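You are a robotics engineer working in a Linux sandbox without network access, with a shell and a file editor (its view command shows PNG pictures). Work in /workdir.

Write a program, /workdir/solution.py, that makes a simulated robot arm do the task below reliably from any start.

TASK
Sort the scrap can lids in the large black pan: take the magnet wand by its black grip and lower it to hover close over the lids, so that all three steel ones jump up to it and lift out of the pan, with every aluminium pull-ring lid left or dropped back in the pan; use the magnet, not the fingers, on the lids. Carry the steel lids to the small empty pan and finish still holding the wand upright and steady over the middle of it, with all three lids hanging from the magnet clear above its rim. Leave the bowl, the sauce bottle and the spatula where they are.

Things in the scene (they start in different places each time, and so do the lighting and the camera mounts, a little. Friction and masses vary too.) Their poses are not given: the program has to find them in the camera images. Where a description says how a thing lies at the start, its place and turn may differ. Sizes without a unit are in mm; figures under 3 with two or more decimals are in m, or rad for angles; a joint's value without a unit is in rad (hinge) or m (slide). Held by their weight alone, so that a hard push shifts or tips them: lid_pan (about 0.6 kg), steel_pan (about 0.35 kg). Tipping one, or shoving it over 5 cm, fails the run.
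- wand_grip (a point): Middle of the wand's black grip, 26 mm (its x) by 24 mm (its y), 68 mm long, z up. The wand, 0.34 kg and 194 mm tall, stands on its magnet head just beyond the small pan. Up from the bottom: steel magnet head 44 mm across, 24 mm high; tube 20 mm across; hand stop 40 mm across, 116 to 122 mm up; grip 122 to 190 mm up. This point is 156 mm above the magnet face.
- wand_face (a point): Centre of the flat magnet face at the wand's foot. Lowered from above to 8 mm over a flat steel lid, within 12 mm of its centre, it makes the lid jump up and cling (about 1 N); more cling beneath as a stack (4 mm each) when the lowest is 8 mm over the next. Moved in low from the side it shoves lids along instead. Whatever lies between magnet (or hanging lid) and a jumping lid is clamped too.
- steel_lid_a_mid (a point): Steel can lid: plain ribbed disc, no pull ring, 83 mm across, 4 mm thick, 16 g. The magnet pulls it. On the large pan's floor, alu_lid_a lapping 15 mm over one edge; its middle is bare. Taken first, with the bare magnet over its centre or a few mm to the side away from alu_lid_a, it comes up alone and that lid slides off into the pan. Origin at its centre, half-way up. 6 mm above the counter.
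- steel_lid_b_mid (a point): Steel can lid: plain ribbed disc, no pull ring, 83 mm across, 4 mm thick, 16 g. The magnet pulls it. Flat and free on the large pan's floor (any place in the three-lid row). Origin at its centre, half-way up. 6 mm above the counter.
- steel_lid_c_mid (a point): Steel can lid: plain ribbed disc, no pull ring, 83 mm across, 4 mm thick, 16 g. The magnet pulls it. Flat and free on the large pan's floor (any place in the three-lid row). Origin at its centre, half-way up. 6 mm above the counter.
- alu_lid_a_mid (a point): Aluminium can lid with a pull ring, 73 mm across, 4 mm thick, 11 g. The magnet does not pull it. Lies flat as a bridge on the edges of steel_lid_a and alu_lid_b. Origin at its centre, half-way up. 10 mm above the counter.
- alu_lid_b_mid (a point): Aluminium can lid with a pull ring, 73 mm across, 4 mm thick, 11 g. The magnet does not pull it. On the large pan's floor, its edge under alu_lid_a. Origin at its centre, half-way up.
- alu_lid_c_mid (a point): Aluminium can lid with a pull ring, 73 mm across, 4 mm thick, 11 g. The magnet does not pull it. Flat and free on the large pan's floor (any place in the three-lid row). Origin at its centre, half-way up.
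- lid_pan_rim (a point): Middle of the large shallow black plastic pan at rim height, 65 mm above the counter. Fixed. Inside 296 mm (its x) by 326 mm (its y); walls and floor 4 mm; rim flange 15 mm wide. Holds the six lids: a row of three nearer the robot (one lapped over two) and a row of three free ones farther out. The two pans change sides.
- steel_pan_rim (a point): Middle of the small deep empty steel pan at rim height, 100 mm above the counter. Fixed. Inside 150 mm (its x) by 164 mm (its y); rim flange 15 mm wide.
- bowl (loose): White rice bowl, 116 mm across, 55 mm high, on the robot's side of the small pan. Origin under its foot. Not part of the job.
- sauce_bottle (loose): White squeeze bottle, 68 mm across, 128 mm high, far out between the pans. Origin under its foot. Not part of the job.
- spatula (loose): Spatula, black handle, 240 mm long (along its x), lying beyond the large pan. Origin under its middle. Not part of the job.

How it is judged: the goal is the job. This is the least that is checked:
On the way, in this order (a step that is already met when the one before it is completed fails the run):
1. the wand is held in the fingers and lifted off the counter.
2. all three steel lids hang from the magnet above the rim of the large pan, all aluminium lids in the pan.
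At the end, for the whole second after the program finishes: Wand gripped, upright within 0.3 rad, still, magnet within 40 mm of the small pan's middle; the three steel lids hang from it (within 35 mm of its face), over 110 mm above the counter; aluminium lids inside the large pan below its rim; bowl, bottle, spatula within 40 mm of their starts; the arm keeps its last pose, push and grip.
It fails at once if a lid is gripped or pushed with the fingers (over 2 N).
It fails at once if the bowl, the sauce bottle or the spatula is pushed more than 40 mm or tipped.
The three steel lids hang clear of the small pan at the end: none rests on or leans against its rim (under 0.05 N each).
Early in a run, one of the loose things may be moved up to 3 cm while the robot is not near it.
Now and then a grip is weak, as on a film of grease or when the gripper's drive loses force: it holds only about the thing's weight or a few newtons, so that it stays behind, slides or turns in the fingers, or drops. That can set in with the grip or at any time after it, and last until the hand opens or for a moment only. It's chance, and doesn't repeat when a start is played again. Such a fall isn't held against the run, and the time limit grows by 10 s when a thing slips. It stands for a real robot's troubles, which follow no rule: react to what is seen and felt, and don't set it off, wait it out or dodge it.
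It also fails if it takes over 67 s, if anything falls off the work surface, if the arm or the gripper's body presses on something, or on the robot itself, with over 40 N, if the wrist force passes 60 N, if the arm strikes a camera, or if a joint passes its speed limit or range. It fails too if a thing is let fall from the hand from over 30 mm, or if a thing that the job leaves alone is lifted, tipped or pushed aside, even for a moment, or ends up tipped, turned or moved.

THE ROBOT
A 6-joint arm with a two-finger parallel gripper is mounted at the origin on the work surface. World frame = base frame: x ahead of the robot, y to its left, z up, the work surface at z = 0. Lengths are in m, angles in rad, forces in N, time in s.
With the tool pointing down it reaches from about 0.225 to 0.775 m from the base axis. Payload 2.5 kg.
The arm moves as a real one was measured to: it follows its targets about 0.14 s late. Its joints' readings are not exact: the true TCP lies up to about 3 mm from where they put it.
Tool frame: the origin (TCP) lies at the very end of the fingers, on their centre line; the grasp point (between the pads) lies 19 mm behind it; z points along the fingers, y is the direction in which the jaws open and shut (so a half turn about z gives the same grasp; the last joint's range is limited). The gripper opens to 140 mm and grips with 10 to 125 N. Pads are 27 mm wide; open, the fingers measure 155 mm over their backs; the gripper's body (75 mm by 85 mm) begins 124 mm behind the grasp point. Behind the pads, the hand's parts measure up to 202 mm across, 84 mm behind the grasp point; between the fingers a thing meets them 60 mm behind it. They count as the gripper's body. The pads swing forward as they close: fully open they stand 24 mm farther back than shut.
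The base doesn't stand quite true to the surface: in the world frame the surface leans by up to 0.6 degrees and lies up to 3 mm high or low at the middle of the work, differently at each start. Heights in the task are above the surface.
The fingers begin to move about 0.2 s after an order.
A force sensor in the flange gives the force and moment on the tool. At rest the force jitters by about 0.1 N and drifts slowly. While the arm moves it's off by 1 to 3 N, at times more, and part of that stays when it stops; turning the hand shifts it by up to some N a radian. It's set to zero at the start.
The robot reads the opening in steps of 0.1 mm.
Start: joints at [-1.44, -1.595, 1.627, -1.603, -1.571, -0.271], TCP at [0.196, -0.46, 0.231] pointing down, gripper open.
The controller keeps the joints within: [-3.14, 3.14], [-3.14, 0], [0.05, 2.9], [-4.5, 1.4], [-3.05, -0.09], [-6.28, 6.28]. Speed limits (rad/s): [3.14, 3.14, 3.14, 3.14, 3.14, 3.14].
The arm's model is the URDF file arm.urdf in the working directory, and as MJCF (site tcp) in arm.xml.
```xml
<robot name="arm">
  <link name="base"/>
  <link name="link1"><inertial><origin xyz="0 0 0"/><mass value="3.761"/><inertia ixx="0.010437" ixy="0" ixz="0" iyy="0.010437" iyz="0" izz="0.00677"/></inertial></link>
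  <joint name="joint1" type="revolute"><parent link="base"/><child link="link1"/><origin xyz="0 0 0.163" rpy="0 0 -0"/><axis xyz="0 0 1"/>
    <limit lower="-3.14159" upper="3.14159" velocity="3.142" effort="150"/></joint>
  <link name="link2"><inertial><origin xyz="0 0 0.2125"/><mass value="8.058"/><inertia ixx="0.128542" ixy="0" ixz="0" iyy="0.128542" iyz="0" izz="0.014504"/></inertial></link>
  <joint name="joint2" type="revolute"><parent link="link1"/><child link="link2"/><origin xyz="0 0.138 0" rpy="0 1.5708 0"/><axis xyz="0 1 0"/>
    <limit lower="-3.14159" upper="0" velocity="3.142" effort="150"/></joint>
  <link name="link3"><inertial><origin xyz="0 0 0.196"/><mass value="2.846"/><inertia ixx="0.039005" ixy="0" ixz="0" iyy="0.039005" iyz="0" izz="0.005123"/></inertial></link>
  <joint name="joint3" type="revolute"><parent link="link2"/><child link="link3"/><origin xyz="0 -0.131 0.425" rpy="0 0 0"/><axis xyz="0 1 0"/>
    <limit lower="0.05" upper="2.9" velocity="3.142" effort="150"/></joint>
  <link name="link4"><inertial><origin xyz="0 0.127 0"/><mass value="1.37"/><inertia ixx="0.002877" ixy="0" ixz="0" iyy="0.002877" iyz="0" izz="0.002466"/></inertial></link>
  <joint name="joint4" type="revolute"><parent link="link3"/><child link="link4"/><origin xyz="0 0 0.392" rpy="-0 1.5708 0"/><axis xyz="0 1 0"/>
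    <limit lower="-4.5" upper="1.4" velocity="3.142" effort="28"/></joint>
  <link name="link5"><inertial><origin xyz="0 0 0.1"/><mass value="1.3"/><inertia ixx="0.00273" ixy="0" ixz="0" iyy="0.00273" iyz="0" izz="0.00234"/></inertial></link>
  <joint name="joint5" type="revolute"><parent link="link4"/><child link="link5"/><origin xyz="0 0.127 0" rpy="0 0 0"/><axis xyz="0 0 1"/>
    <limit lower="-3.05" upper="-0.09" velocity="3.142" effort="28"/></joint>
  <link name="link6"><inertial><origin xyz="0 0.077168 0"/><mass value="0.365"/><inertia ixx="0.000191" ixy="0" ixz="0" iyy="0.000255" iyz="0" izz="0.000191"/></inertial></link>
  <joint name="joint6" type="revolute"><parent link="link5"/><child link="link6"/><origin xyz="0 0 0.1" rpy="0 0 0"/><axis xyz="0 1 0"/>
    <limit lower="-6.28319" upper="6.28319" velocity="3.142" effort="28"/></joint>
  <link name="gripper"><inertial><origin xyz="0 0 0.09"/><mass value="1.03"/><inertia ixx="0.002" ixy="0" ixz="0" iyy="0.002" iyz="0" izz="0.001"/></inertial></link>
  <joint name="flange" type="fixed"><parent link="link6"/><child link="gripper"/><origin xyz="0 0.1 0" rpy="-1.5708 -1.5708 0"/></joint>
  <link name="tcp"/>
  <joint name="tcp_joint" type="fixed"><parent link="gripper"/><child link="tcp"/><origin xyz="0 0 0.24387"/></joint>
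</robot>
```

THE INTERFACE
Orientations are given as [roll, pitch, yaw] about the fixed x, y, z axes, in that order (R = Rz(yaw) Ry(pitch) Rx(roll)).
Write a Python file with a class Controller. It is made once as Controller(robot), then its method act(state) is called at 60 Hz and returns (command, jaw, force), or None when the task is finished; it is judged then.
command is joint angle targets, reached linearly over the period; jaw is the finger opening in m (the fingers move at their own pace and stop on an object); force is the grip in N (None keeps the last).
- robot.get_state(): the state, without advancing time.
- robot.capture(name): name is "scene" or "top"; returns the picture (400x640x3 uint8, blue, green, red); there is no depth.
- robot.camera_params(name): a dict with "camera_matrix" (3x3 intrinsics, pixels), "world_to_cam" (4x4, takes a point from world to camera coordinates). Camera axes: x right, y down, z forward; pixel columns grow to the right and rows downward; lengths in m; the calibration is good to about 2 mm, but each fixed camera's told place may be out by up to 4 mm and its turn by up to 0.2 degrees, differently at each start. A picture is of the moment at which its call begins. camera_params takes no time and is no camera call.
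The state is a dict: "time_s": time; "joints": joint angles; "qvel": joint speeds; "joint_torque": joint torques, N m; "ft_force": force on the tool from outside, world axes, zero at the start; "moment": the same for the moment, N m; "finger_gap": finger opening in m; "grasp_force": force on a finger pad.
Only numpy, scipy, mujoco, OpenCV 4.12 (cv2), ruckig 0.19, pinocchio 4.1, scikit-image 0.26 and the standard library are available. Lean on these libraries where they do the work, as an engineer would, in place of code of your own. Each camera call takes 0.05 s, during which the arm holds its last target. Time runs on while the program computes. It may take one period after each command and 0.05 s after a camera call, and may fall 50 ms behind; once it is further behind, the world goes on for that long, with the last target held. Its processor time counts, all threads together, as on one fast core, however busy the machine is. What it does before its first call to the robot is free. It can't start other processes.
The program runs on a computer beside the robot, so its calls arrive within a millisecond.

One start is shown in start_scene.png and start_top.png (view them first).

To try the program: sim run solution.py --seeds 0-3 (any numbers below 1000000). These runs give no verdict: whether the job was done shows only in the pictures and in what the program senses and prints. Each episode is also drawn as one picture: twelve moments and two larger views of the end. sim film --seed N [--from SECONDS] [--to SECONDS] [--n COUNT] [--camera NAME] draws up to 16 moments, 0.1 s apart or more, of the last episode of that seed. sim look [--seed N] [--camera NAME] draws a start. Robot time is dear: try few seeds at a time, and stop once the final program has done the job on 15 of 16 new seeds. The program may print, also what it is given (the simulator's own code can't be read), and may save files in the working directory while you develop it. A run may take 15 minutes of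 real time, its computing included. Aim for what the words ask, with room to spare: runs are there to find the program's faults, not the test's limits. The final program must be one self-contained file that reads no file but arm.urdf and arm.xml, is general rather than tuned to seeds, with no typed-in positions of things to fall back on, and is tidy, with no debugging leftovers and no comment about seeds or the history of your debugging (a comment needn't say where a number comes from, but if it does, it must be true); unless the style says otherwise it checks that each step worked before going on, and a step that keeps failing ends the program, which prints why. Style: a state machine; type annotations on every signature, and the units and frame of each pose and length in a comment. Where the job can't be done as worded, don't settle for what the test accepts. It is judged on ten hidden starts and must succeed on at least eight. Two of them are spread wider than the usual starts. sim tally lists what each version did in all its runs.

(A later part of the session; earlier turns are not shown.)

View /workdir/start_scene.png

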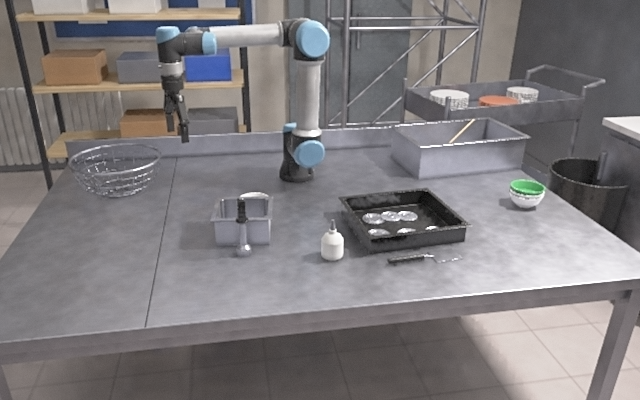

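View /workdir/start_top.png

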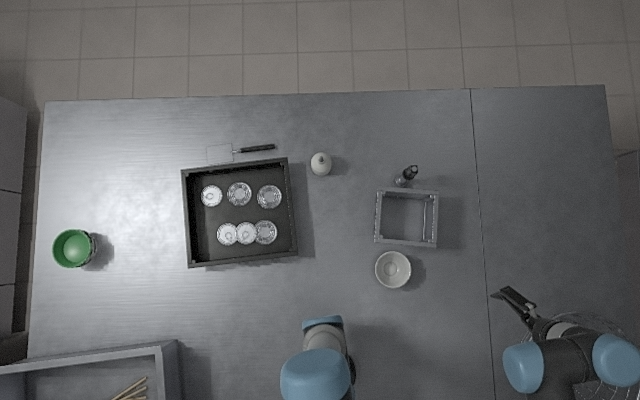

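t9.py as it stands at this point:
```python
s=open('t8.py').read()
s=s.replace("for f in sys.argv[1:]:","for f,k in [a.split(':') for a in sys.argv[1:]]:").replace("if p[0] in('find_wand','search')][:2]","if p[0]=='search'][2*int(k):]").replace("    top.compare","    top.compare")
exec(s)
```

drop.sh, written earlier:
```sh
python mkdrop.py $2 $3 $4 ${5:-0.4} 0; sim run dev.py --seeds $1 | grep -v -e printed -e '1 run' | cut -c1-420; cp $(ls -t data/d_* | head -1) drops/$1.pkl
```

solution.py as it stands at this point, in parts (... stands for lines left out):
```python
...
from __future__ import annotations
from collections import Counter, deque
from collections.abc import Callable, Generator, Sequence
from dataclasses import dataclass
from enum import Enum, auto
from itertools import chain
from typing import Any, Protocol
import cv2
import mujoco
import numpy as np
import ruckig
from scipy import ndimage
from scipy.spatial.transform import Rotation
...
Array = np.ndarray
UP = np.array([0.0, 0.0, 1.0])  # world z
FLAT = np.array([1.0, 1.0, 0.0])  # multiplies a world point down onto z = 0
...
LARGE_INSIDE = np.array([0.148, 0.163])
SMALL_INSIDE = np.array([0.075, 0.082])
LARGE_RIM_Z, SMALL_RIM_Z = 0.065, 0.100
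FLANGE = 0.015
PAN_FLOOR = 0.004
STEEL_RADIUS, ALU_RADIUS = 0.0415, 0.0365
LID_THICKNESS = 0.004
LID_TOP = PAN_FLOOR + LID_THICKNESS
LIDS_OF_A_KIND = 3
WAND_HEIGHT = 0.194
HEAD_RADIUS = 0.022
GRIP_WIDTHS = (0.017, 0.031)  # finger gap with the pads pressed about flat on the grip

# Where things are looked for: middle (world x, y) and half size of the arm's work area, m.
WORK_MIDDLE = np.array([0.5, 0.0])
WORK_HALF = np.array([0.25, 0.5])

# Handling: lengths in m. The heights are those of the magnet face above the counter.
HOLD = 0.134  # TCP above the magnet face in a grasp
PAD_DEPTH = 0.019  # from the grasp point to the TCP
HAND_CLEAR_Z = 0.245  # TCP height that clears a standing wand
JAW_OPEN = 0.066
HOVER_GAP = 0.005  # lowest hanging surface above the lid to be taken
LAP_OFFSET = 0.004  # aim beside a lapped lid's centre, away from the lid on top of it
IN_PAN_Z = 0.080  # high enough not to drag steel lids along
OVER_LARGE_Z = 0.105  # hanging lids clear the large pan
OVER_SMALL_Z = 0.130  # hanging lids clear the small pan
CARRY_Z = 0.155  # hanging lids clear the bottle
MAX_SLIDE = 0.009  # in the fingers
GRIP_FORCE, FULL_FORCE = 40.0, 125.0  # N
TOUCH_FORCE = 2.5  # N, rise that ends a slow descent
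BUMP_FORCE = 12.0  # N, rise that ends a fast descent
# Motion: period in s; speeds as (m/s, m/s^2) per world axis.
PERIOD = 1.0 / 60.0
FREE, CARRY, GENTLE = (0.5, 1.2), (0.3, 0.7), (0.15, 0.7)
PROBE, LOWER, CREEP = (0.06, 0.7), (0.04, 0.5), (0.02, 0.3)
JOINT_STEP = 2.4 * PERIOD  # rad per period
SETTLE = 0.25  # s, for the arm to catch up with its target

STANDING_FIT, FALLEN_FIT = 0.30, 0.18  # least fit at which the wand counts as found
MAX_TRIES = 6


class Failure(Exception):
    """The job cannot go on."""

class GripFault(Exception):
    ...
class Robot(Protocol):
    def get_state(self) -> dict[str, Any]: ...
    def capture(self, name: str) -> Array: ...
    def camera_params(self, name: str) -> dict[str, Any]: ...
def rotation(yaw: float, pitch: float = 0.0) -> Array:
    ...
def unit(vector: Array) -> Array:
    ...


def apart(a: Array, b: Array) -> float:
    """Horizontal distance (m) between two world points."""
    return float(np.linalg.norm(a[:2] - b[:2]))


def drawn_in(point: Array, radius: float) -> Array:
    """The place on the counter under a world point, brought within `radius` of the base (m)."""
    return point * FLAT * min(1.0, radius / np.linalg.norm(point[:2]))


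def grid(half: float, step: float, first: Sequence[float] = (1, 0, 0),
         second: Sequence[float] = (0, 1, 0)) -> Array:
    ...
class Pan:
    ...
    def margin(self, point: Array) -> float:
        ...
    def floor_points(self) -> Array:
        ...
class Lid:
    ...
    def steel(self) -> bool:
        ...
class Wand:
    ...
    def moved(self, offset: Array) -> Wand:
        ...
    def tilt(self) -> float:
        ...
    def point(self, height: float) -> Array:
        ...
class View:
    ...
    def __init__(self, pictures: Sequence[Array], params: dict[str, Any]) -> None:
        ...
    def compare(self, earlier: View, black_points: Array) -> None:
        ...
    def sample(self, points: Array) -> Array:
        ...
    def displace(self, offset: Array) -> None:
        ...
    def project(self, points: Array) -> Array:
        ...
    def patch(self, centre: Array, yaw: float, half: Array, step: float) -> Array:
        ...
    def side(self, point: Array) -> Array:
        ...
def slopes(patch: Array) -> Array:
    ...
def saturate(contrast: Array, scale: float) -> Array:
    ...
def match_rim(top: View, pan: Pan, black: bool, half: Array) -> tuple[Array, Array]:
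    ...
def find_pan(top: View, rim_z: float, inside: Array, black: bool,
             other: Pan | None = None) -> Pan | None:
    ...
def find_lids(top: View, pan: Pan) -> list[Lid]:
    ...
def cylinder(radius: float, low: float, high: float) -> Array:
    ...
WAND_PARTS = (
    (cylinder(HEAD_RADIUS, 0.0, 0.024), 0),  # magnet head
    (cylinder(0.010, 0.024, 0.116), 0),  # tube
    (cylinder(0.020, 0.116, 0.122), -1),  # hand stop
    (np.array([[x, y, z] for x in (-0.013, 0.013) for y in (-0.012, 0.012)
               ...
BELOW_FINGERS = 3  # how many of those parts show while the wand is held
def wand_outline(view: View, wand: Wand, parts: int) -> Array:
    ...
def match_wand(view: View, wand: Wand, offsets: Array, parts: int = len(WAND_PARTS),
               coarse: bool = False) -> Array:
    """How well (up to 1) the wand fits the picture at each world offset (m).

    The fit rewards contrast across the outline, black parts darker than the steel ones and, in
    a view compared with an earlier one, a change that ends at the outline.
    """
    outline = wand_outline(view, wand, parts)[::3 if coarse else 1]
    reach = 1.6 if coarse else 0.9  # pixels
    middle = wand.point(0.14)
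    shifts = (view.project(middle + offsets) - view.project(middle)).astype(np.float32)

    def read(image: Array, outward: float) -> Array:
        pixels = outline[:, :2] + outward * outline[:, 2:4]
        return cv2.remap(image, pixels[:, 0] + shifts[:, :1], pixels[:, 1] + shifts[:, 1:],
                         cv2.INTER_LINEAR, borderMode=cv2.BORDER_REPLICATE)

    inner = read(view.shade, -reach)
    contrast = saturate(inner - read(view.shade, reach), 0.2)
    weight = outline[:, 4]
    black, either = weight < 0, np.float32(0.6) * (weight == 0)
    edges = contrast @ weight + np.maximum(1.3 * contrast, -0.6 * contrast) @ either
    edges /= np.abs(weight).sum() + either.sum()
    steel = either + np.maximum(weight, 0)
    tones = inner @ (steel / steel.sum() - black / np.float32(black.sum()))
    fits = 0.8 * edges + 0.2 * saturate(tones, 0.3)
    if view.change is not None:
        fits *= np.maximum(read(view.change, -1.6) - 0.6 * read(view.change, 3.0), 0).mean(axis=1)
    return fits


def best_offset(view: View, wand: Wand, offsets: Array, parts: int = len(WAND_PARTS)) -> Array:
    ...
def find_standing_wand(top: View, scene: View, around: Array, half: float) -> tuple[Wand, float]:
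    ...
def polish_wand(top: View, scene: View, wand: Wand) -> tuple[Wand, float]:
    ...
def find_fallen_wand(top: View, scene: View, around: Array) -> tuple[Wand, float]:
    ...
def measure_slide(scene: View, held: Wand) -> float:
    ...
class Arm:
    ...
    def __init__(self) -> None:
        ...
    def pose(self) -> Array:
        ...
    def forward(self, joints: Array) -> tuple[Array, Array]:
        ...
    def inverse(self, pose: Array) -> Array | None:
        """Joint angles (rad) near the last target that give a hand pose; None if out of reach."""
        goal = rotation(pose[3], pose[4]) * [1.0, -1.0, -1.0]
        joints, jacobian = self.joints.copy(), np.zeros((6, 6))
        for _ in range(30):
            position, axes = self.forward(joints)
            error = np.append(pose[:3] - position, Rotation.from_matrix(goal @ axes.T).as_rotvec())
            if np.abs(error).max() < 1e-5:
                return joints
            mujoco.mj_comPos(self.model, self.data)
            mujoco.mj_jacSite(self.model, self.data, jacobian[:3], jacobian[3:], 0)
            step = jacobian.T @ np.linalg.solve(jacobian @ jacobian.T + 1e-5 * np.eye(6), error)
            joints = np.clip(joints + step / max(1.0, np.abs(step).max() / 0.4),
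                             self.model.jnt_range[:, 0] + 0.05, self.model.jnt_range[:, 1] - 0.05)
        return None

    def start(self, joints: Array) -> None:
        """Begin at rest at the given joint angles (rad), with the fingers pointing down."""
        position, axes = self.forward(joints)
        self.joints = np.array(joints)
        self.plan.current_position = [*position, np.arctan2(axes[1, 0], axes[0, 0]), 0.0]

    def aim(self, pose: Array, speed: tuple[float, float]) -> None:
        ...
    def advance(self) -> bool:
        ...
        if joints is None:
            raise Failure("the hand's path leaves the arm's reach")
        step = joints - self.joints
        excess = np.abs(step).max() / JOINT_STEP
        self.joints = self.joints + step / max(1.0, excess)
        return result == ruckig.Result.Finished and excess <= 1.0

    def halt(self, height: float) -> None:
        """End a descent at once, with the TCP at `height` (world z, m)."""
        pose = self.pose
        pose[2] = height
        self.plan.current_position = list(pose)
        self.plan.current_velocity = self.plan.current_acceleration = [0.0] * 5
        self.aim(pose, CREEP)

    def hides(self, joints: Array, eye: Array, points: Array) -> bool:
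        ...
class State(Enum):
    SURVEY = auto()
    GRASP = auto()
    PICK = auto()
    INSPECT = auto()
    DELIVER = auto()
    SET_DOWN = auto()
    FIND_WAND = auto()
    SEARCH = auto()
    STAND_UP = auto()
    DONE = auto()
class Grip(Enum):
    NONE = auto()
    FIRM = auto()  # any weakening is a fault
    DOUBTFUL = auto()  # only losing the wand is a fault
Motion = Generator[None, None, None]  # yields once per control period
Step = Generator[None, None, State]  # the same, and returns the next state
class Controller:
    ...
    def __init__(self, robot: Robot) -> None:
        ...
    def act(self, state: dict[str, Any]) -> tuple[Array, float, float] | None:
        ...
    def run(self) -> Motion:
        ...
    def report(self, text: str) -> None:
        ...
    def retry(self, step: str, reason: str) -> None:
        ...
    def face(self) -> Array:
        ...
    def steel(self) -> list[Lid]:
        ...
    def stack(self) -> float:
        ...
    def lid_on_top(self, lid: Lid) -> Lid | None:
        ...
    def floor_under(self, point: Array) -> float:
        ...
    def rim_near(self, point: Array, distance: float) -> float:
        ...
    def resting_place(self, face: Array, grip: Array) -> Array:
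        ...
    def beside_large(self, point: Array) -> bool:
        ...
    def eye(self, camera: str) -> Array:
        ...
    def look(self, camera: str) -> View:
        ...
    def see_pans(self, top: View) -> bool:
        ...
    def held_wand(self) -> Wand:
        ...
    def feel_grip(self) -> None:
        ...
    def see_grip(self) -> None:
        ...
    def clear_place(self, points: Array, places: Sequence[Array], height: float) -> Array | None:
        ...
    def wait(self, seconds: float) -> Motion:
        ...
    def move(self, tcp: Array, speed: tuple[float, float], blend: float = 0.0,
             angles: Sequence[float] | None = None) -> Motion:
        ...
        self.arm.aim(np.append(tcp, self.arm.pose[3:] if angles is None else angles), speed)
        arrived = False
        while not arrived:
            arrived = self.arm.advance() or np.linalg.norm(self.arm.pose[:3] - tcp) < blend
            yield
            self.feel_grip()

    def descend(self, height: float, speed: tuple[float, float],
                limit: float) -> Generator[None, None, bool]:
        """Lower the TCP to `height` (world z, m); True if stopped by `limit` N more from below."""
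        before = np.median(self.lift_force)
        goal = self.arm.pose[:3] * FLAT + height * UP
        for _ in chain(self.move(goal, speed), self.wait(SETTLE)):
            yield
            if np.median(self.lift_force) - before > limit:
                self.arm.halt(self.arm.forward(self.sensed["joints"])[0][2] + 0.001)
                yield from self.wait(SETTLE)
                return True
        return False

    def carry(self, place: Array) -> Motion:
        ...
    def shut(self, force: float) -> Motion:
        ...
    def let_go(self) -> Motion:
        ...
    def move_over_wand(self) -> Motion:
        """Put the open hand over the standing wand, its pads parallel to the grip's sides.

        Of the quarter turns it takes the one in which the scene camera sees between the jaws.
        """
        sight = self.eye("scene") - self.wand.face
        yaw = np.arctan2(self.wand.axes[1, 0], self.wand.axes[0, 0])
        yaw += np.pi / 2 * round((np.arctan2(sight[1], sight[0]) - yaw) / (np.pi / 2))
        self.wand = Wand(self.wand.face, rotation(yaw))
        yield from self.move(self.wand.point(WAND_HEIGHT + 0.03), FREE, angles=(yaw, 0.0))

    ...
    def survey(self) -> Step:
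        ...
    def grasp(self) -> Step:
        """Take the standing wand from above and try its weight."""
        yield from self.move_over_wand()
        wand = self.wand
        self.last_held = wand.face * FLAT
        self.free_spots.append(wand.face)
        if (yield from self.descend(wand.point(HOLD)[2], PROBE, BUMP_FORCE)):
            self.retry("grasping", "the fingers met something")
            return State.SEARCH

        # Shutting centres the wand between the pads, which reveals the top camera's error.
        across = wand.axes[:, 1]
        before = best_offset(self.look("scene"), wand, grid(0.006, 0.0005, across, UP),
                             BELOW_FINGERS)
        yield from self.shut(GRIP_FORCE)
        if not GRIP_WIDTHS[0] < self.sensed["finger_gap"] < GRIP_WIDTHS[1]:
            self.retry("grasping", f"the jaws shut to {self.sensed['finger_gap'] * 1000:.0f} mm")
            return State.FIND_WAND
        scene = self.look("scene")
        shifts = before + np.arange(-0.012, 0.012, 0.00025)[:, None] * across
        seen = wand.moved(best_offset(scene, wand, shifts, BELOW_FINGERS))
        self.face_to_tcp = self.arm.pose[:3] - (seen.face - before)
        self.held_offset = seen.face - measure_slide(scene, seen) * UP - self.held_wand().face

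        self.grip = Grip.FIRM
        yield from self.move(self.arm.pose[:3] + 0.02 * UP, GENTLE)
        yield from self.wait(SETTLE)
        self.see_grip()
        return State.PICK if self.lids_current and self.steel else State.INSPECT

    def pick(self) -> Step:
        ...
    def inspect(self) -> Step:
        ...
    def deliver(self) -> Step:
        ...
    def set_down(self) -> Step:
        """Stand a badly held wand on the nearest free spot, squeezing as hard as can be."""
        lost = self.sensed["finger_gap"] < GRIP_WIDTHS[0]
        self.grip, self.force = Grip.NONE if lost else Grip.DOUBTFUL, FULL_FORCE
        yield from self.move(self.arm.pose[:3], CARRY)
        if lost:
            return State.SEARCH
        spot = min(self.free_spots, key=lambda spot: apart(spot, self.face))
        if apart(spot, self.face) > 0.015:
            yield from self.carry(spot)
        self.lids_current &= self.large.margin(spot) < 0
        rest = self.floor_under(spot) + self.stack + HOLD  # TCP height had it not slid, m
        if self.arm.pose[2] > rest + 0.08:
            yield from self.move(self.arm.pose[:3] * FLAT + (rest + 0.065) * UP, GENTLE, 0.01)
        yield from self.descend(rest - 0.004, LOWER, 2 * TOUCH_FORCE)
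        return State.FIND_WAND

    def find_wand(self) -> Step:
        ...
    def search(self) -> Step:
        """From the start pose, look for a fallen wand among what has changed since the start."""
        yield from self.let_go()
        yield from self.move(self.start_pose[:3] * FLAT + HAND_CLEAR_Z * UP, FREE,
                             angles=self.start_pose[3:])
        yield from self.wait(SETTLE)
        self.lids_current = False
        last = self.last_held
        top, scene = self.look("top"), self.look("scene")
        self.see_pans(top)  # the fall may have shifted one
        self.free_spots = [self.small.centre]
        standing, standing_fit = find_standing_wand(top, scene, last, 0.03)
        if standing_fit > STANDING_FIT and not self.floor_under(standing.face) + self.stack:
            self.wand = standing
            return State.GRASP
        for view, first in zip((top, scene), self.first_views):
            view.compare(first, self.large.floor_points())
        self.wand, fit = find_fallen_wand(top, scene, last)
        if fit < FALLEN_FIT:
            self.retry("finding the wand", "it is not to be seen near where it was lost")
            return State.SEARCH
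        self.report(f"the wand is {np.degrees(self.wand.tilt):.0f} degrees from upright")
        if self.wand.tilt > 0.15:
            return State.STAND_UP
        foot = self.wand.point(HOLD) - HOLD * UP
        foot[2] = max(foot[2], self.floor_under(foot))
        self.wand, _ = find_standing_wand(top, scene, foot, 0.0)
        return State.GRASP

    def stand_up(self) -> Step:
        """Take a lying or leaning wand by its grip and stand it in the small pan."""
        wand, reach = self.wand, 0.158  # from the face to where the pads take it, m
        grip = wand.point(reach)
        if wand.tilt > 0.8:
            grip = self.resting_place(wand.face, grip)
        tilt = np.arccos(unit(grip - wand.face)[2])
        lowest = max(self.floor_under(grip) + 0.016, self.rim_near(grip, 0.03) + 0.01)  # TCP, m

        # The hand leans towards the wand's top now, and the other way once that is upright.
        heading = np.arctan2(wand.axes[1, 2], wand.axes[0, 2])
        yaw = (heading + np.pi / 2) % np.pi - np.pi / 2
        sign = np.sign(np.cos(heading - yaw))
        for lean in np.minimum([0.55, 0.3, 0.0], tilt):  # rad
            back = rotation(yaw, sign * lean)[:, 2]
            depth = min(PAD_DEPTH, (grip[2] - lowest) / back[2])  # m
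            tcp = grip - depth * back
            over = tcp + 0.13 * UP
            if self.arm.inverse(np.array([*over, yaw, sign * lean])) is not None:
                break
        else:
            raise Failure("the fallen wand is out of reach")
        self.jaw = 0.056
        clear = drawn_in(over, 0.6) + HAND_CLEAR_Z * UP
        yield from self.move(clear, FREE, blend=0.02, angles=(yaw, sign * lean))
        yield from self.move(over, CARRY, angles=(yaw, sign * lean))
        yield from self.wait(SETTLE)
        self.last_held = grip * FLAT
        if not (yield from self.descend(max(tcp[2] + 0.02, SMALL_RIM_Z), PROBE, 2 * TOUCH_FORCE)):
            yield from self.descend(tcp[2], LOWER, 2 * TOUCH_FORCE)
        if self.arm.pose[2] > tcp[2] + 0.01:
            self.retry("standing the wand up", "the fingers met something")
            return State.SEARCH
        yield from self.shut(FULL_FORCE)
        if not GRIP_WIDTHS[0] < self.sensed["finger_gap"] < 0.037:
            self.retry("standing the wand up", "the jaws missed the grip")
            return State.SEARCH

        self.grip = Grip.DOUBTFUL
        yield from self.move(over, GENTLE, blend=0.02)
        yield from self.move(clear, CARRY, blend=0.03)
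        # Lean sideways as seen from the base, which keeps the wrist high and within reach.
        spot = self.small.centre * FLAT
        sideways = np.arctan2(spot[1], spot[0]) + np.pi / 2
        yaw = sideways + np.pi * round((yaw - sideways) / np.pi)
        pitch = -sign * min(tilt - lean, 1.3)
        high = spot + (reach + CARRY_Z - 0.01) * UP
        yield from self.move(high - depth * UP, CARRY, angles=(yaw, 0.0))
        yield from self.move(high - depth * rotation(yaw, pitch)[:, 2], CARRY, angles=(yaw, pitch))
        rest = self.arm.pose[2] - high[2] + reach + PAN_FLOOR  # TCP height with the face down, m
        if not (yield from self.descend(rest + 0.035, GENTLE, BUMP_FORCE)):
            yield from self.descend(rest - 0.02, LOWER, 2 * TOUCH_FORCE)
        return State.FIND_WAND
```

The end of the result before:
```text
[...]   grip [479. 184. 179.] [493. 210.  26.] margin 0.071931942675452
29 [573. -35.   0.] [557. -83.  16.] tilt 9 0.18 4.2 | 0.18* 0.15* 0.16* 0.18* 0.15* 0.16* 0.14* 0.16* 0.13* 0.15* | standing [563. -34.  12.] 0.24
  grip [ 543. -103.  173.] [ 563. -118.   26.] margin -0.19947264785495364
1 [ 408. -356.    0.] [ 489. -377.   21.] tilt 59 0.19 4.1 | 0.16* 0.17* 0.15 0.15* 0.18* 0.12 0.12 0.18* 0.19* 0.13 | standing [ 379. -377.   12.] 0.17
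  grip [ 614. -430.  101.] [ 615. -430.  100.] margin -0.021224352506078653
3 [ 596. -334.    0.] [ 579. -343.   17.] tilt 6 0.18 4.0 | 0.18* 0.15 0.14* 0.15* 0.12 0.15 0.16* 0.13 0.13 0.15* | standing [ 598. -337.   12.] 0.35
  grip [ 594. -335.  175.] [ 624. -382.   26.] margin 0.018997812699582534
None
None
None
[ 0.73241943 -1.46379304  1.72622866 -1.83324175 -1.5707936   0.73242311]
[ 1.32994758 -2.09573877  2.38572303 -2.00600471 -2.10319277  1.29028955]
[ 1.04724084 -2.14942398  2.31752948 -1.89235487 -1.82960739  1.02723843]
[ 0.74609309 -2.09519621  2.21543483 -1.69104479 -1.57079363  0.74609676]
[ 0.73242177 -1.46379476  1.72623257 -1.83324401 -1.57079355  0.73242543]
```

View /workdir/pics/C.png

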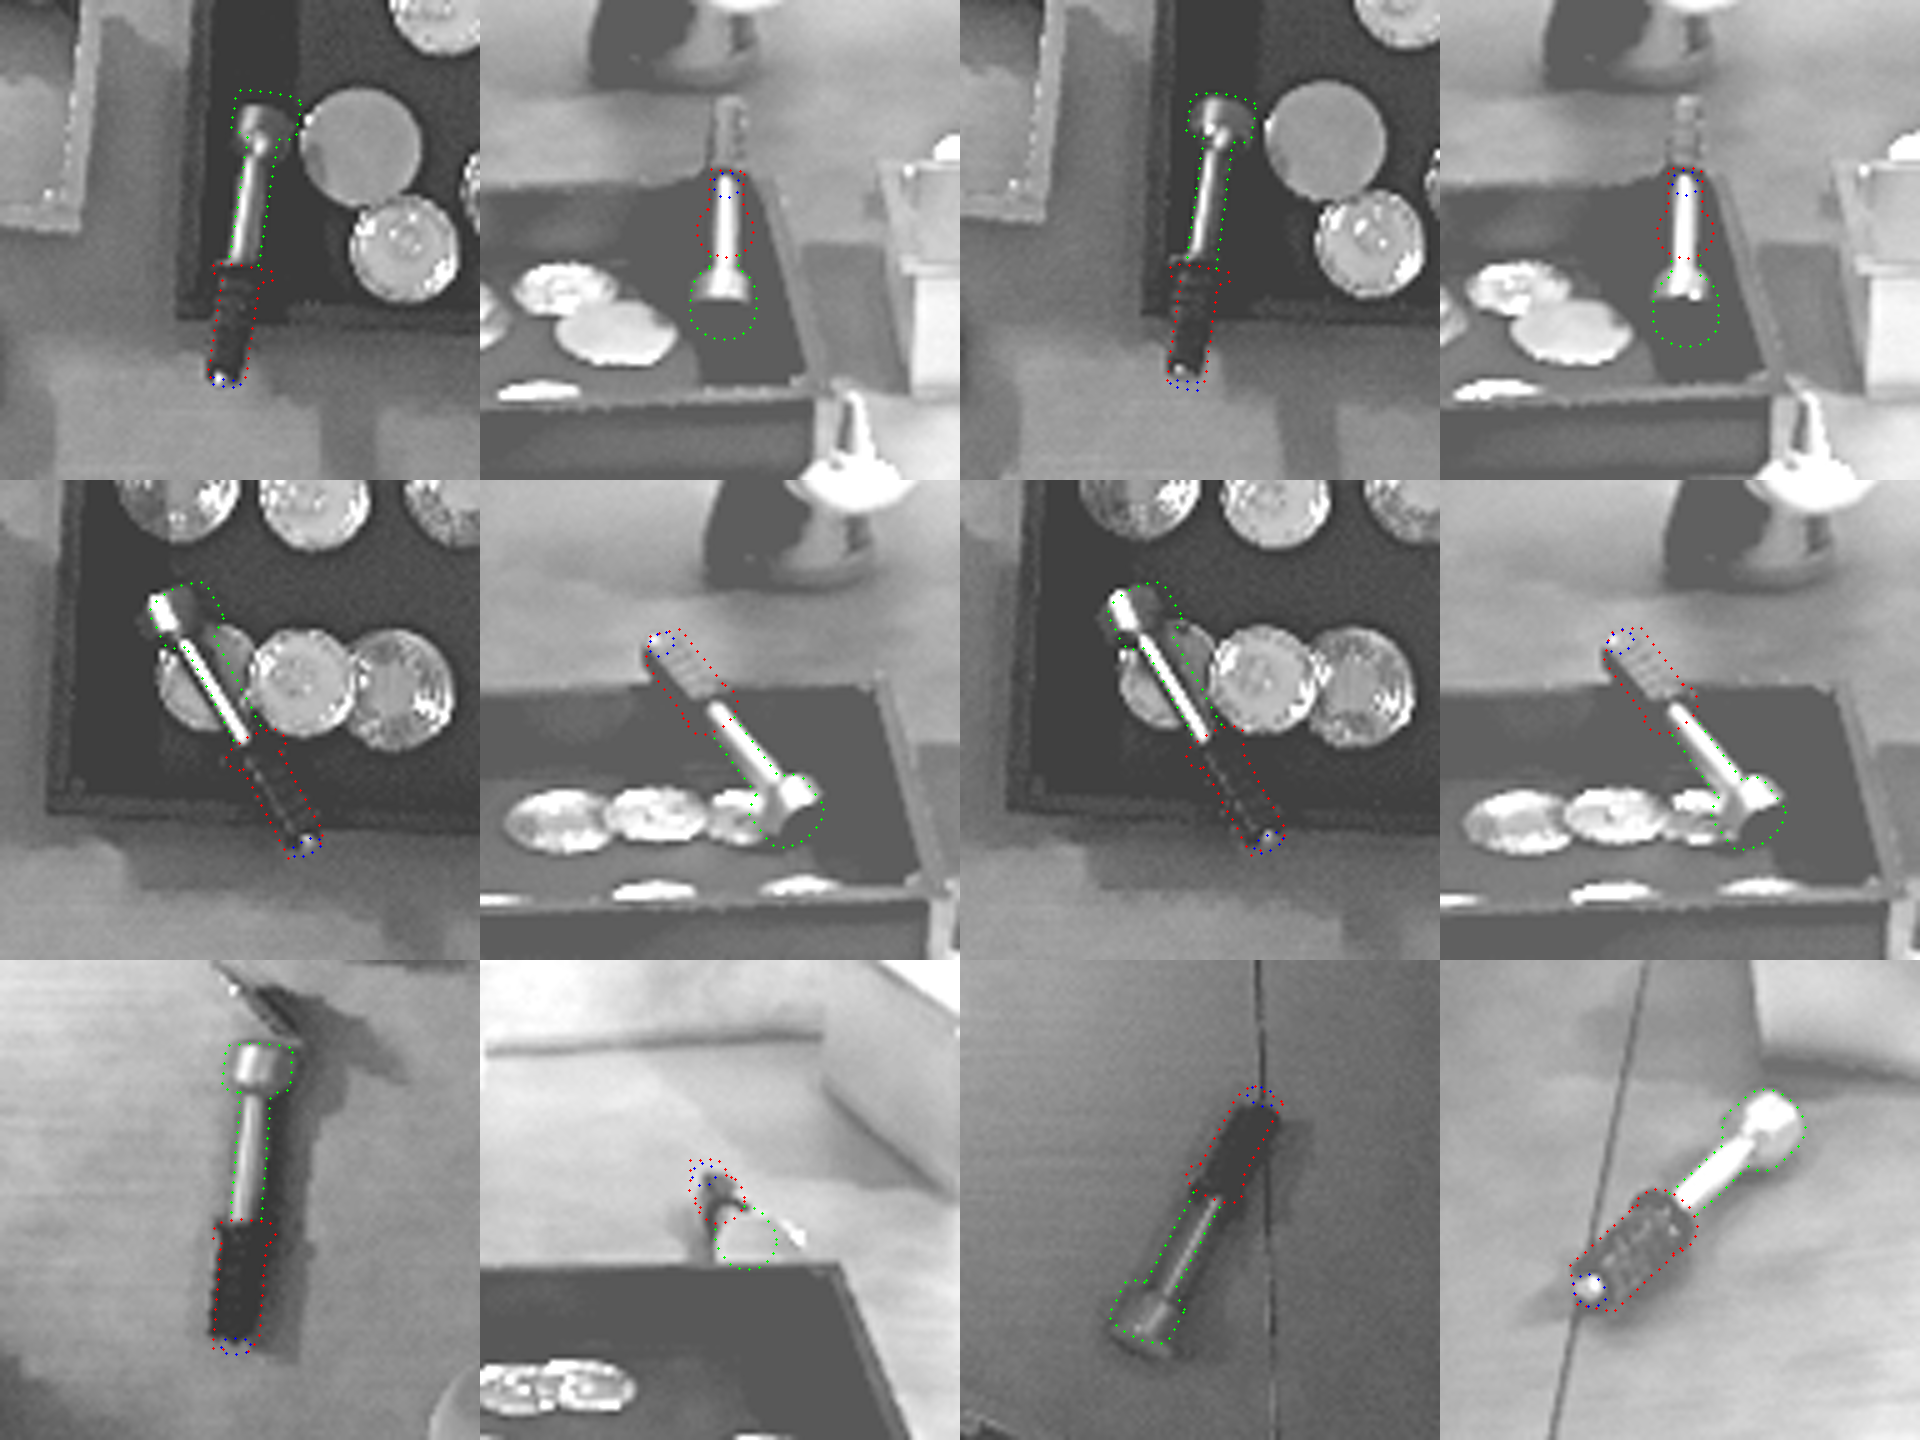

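```bash
cd /workdir; python - <<'E'
s=open('solution.py').read()
s=s.replace("0.30, 0.18  #","0.30, 0.10  #")
s=s.replace('''        joints, jacobian = self.joints.copy(), np.zeros((6, 6))
''','''        joints, jacobian = self.joints.copy(), np.zeros((6, 6))
        joints[0] += bearing(pose) - bearing(self.pose)
''')
s=s.replace('''def drawn_in(''','''def bearing(vector: Array) -> float:
    """Direction (rad) of a world vector about world z."""
    return float(np.arctan2(vector[1], vector[0]))


def drawn_in(''')
s=s.replace("np.arctan2(axes[1, 0], axes[0, 0])","bearing(axes[:, 0])").replace("np.arctan2(self.wand.axes[1, 0], self.wand.axes[0, 0])","bearing(self.wand.axes[:, 0])").replace("np.arctan2(sight[1], sight[0])","bearing(sight)").replace("np.arctan2(wand.axes[1, 2], wand.axes[0, 2])","bearing(wand.axes[:, 2])").replace("np.arctan2(spot[1], spot[0])","bearing(spot)")
s=s.replace('''    def halt(self''','''    def stopping_point(self, acceleration: float) -> Array:
        """Where (world, m) the TCP comes to rest if it brakes now at `acceleration` m/s^2."""
        velocity = np.array(self.plan.current_velocity[:3])
        return self.pose[:3] + velocity * (np.abs(velocity).max() / (2 * acceleration) + 0.05)

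    def halt(self''')
s=s.replace('''        yield from self.move(self.arm.pose[:3], CARRY)
        if lost''','''        yield from self.move(self.arm.stopping_point(FREE[1]), FREE)
        if lost''')
s=s.replace('''    def descend(self''','''    def travel(self, tcp: Array, angles: Sequence[float], blend: float = 0.0) -> Motion:
        """Like `move`, for a long way: it swings out around the robot's base where need be."""
        start = self.arm.pose[:3]
        if np.linalg.norm(np.linspace(start, tcp)[5:-5, :2], axis=1).min() < 0.28:
            detour = rotation((bearing(start) + bearing(tcp)) / 2) @ [0.42, 0.0, HAND_CLEAR_Z]
            yield from self.move(detour, FREE, 0.1, (angles[0], 0.0))
        yield from self.move(tcp, FREE, blend, angles)

    def descend(self''')
s=s.replace("self.move(self.wand.point(WAND_HEIGHT + 0.03), FREE, angles=(yaw, 0.0))","self.travel(self.wand.point(WAND_HEIGHT + 0.03), (yaw, 0.0))")
s=s.replace('''self.move(self.start_pose[:3] * FLAT + HAND_CLEAR_Z * UP, FREE,
                             angles=self.start_pose[3:])''','''self.travel(self.start_pose[:3] * FLAT + HAND_CLEAR_Z * UP, self.start_pose[3:])''')
s=s.replace("self.move(clear, FREE, blend=0.02, angles=(yaw, sign * lean))","self.travel(clear, (yaw, sign * lean), blend=0.02)")
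s=s.replace("self.move(high - depth * UP, CARRY, angles=(yaw, 0.0))","self.travel(high - depth * UP, (yaw, 0.0))")
s=s.replace("[::3 if coarse else 1]","[::4 if coarse else 1]")
open('solution.py','w').write(s)
E
python t9.py 5c:0 5b:0 11:0 36:0 | cut -c1-70; bash drop.sh 1 pick 1 0.9
cat solution.py devtail.py > dev.py; echo "LAP_OFFSET=-0.009" >> dev.py; sim run dev.py --seeds 4 | cut -c1-300
```

```text
5c [593.  -0.   0.] [539. -48.  33.] tilt 88 0.17 3.4 | 0.16* 0.17* 0.
  grip [384. -21.  37.] [383. -20.  84.] margin -0.02104663688944161
5b [580.  -3.   0.] [534. -75.  21.] tilt 70 0.15 3.5 | 0.15* 0.15* 0.
  grip [ 399. -135.   76.] [ 399. -135.   76.] margin 0.00218714198334
11 [367. 204.   0.] [272. 273.  42.] tilt 93 0.17 3.4 | 0.17* 0.14* 0.
  grip [114. 286.  35.] [112. 288.  22.] margin -0.25169818165103963
36 [ 524. -381.    0.] [ 602. -419.   23.] tilt 92 0.16 3.4 | 0.16* 0.
  grip [ 738. -498.   17.] [ 737. -496.   22.] margin -0.4384493905928
seed 1: stopped at 67.00 s: out of time (67.0 s, 5.56 s of it while the program computed)
  peaks (forces smoothed over 0.04 s; joint_speed as a share of its limit): {'wrist_N': 25.06, 'joint_speed': 0.74}
    INJECT 16.34 [ 0.429 -0.356  0.105]
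     16.6 s  holding the wand: the grip has gone weak
     17.0 s  holding the wand: it has left the fingers
     23.8 s  the wand is 68 degrees from upright
     44.9 s  grasping: the jaws shut to 33 mm
     51.2 s  grasping: the jaws shut to 33 mm
     57.6 s  grasping: the jaws shut to 33 mm
     63.9 s  grasping: the jaws shut to 34 mm
seed 1 drawn, picture: /workdir/pics/film_38_1.png
seed 4: ran (30.49 s, 1.18 s of it while the program computed)
  peaks (forces smoothed over 0.04 s; joint_speed as a share of its limit): {'wrist_N': 4.68, 'joint_speed': 0.46}
  printed:
     29.2 s  done: only aluminium is left in the large pan; holding over the small one
    d_437_262 survey@0.0 grasp@3.6 pick@7.6 inspect@14.5 pick@16.2 pick@21.4 inspect@25.5 deliver@28.3
    slips [1, -1, -2, -2, -1, -2, 0, 0] f2t [ -0.   -0.5 134. ] gap 0.005 scene [-1.2 -3.3 10.5]
seed 4 drawn, picture: /workdir/pics/film_39_4.png
1 run
```

View /workdir/pics/film_38_1.png

```bash
cd /workdir; sim film --seed 1 --from 28 --to 43 --n 16
```

View /workdir/pics/part_3_1.png

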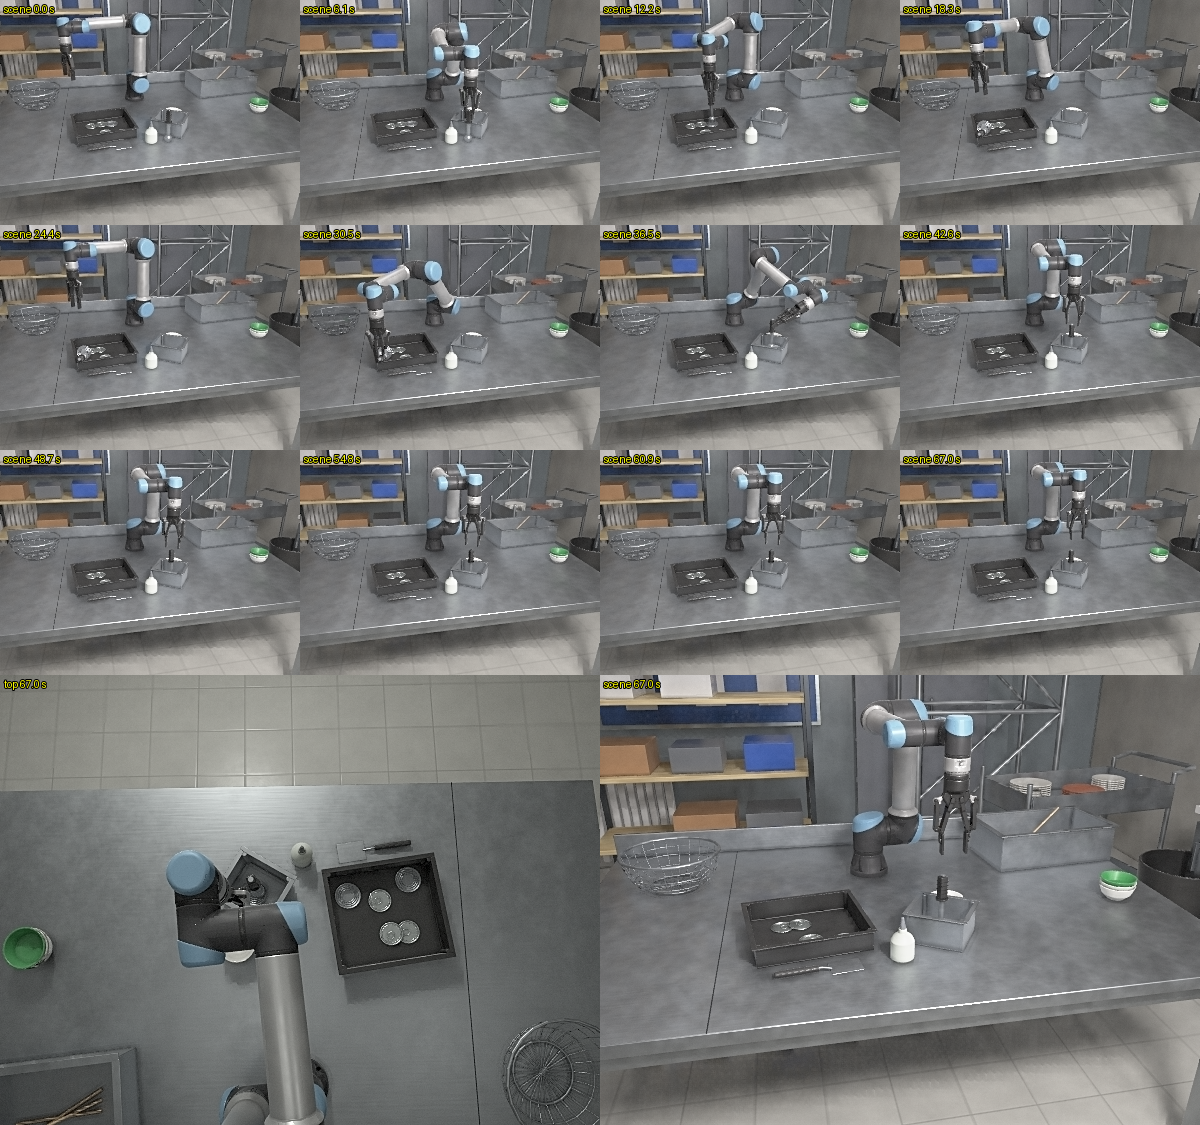

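```text
picture: /workdir/pics/part_3_1.png
```

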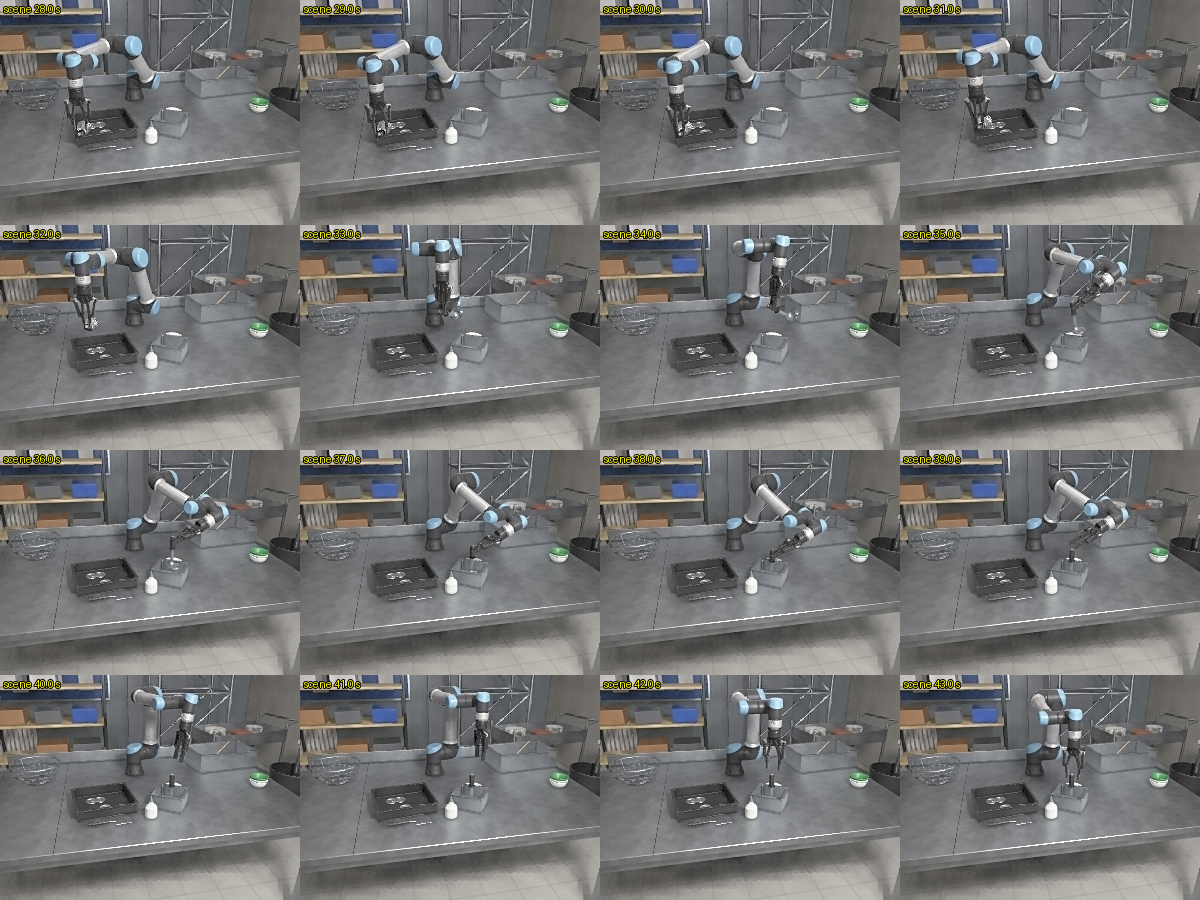

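```bash
cd /workdir; python - <<'E'
s=open('solution.py').read()
s=s.replace("GRIP_WIDTHS = (0.017, 0.031)  # finger gap with the pads pressed about flat on the grip","GRIP_WIDTHS = (0.017, 0.037)  # finger gap on the grip: pressed hard on its sides, or on its corners")
s=s.replace('''self.sensed["finger_gap"] < 0.037:''','''self.sensed["finger_gap"] < GRIP_WIDTHS[1]:''')
open('solution.py','w').write(s)
E
cat > mock.py <<'E'
import pickle,sys,collections
import solution as S
from solution import *
d=pickle.load(open('data/s0.pkl','rb'))
class R:
    t=0
    def camera_params(s,n): return d[n+'_p']
    def get_state(s): return {'time_s':s.t}
S.best_offset=lambda *a,**k:np.zeros(3); S.measure_slide=lambda *a:0.
def run(seed,fall):
    g=np.random.default_rng(seed); side=g.choice([-1,1])
    while 1:
        L=Pan(np.array([g.uniform(.36,.62),side*g.uniform(.06,.38),.065]),g.uniform(-.3,.3),LARGE_INSIDE)
        M=Pan(np.array([g.uniform(.37,.64),-side*g.uniform(.05,.38),.1]),g.uniform(-1,1),SMALL_INSIDE)
        w=M.centre*FLAT+rotation(M.yaw)@[.13,g.uniform(-.03,.03),0]
        sg=g.choice([-1,1]); P=lambda x,y,r:Lid(L.centre*FLAT+rotation(L.yaw)@[x,y,.008],r)
        lids=[P(-.075,.063*sg,STEEL_RADIUS),P(-.075,0,ALU_RADIUS),P(-.075,-.058*sg,ALU_RADIUS),P(.07,.1,STEEL_RADIUS),P(.07,-.1,STEEL_RADIUS),P(.03,0,ALU_RADIUS)]
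        if L.margin(M.centre)<-.13 and L.margin(w)<-.05 and np.linalg.norm(w)<.775 and max(np.linalg.norm(l.centre) for l in lids)<.775: break
    class C(Controller):
        def look(s,c): return None
        def report(s,t): s.msg=t
        def survey(s):
            s.large,s.small,s.lids,s.wand,s.free_spots=L,M,lids,Wand(w,rotation(g.uniform(-1,1))),[M.centre]; yield
            if fall:
                while 1:
                    s.wand=Wand(np.array([g.uniform(.28,.7),g.uniform(-.45,.45),.025]),rotation(g.uniform(0,6.3),1.57))
                    if .27<np.linalg.norm(s.wand.point(.158))<.78 and M.margin(s.wand.face)<-.1: break
                return State.STAND_UP
            return State.GRASP
    r=R(); c=C(r); S.find_lids=lambda *a:c.lids
    S.find_standing_wand=lambda a,b,f,h:(Wand(f,np.eye(3)),1)
    q=np.array([-1.44,-1.595,1.627,-1.603,-1.571,-.271]); gap=.14; vm=0; zmin=9; q3=0; gr=9
    while 1:
        o=c.act(dict(joints=q,ft_force=np.zeros(3),grasp_force=40.,finger_gap=gap)); r.t+=PERIOD
        if o is None or r.t>90: break
        vm=max(vm,np.abs(o[0]-q).max()*60); q=o[0]; gap=max(o[1],.024); q3=max(q3,q[2])
        c.arm.forward(q); zmin=min(zmin,*(c.arm.data.body(f'link{k}').xpos[2] for k in (4,5,6)))
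    return c.msg,r.t,vm,zmin,q3,abs(q[5]),L.centre,M.centre,c.wand.point(.158)
np.set_printoptions(precision=2,suppress=True)
for fall,n in ((0,150),(1,100)):
    out=[run(i,fall) for i in range(n)]
    print(collections.Counter(o[0] for o in out)); A=np.array([o[1:6] for o in out]); print('t,vmax,zmin,q3,q6 max',A.max(0),'min',A.min(0),'n fast',(A[:,1]>2.39).sum())
    for i,o in enumerate(out):
        if 'done' not in o[0] or o[2]>2.39: print(i,o[0][:40],*[np.round(x,2) for x in o[1:]])
E
time python mock.py
```

```text
Counter({'done: only aluminium is left in the large pan; holding over the small one': 150})
t,vmax,zmin,q3,q6 max [28.83  1.7   0.48  2.23  1.73] min [24.55  0.78  0.48  1.63  0.  ] n fast 0
Counter({'done: only aluminium is left in the large pan; holding over the small one': 99, "stopped in STAND_UP: the hand's path leaves the arm's reach": 1})
t,vmax,zmin,q3,q6 max [45.83  2.4   0.4   2.85  1.  ] min [6.72 1.08 0.23 1.63 0.01] n fast 14
4 done: only aluminium is left in the larg 42.97 2.4 0.34 2.24 0.56 [0.49 0.37 0.06] [ 0.53 -0.17  0.1 ] [ 0.53 -0.17  0.16]
11 done: only aluminium is left in the larg 42.13 2.4 0.35 2.61 0.47 [ 0.49 -0.25  0.06] [0.41 0.36 0.1 ] [0.41 0.36 0.16]
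12 stopped in STAND_UP: the hand's path lea 6.72 1.08 0.29 2.85 0.99 [0.48 0.36 0.06] [ 0.42 -0.27  0.1 ] [0.21 0.26 0.03]
16 done: only aluminium is left in the larg 42.33 2.4 0.31 2.42 0.42 [0.37 0.32 0.06] [ 0.56 -0.1   0.1 ] [ 0.56 -0.1   0.16]
19 done: only aluminium is left in the larg 43.5 2.4 0.28 2.12 0.82 [0.6  0.15 0.06] [ 0.45 -0.29  0.1 ] [ 0.45 -0.29  0.16]
23 done: only aluminium is left in the larg 40.5 2.4 0.34 2.45 0.33 [ 0.53 -0.1   0.06] [0.55 0.33 0.1 ] [0.54 0.34 0.16]
26 done: only aluminium is left in the larg 40.97 2.4 0.37 2.42 0.59 [0.42 0.08 0.06] [ 0.59 -0.23  0.1 ] [ 0.59 -0.23  0.16]
28 done: only aluminium is left in the larg 43.02 2.4 0.29 2.73 0.61 [0.41 0.23 0.06] [ 0.37 -0.1   0.1 ] [ 0.37 -0.11  0.16]
36 done: only aluminium is left in the larg 41.5 2.4 0.4 2.49 0.15 [ 0.46 -0.35  0.06] [0.55 0.22 0.1 ] [0.55 0.23 0.16]
43 done: only aluminium is left in the larg 42.42 2.4 0.26 2.32 0.44 [0.47 0.2  0.06] [ 0.61 -0.14  0.1 ] [ 0.61 -0.15  0.16]
44 done: only aluminium is left in the larg 44.53 2.4 0.3 2.14 0.93 [0.43 0.19 0.06] [ 0.41 -0.33  0.1 ] [ 0.41 -0.34  0.16]
57 done: only aluminium is left in the larg 42.15 2.4 0.39 2.5 0.07 [ 0.48 -0.33  0.06] [0.48 0.1  0.1 ] [0.47 0.11 0.16]
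70 done: only aluminium is left in the larg 41.72 2.4 0.26 2.77 0.56 [0.55 0.16 0.06] [ 0.57 -0.2   0.1 ] [ 0.57 -0.2   0.16]
82 done: only aluminium is left in the larg 44.78 2.4 0.31 2.59 0.87 [0.58 0.13 0.06] [ 0.48 -0.36  0.1 ] [ 0.48 -0.36  0.16]
95 done: only aluminium is left in the larg 43.67 2.4 0.31 2.68 0.15 [ 0.6  -0.13  0.06] [0.48 0.21 0.1 ] [0.48 0.21 0.16]

real	1m21.463s
user	1m21.951s
sys	0m0.084s
```

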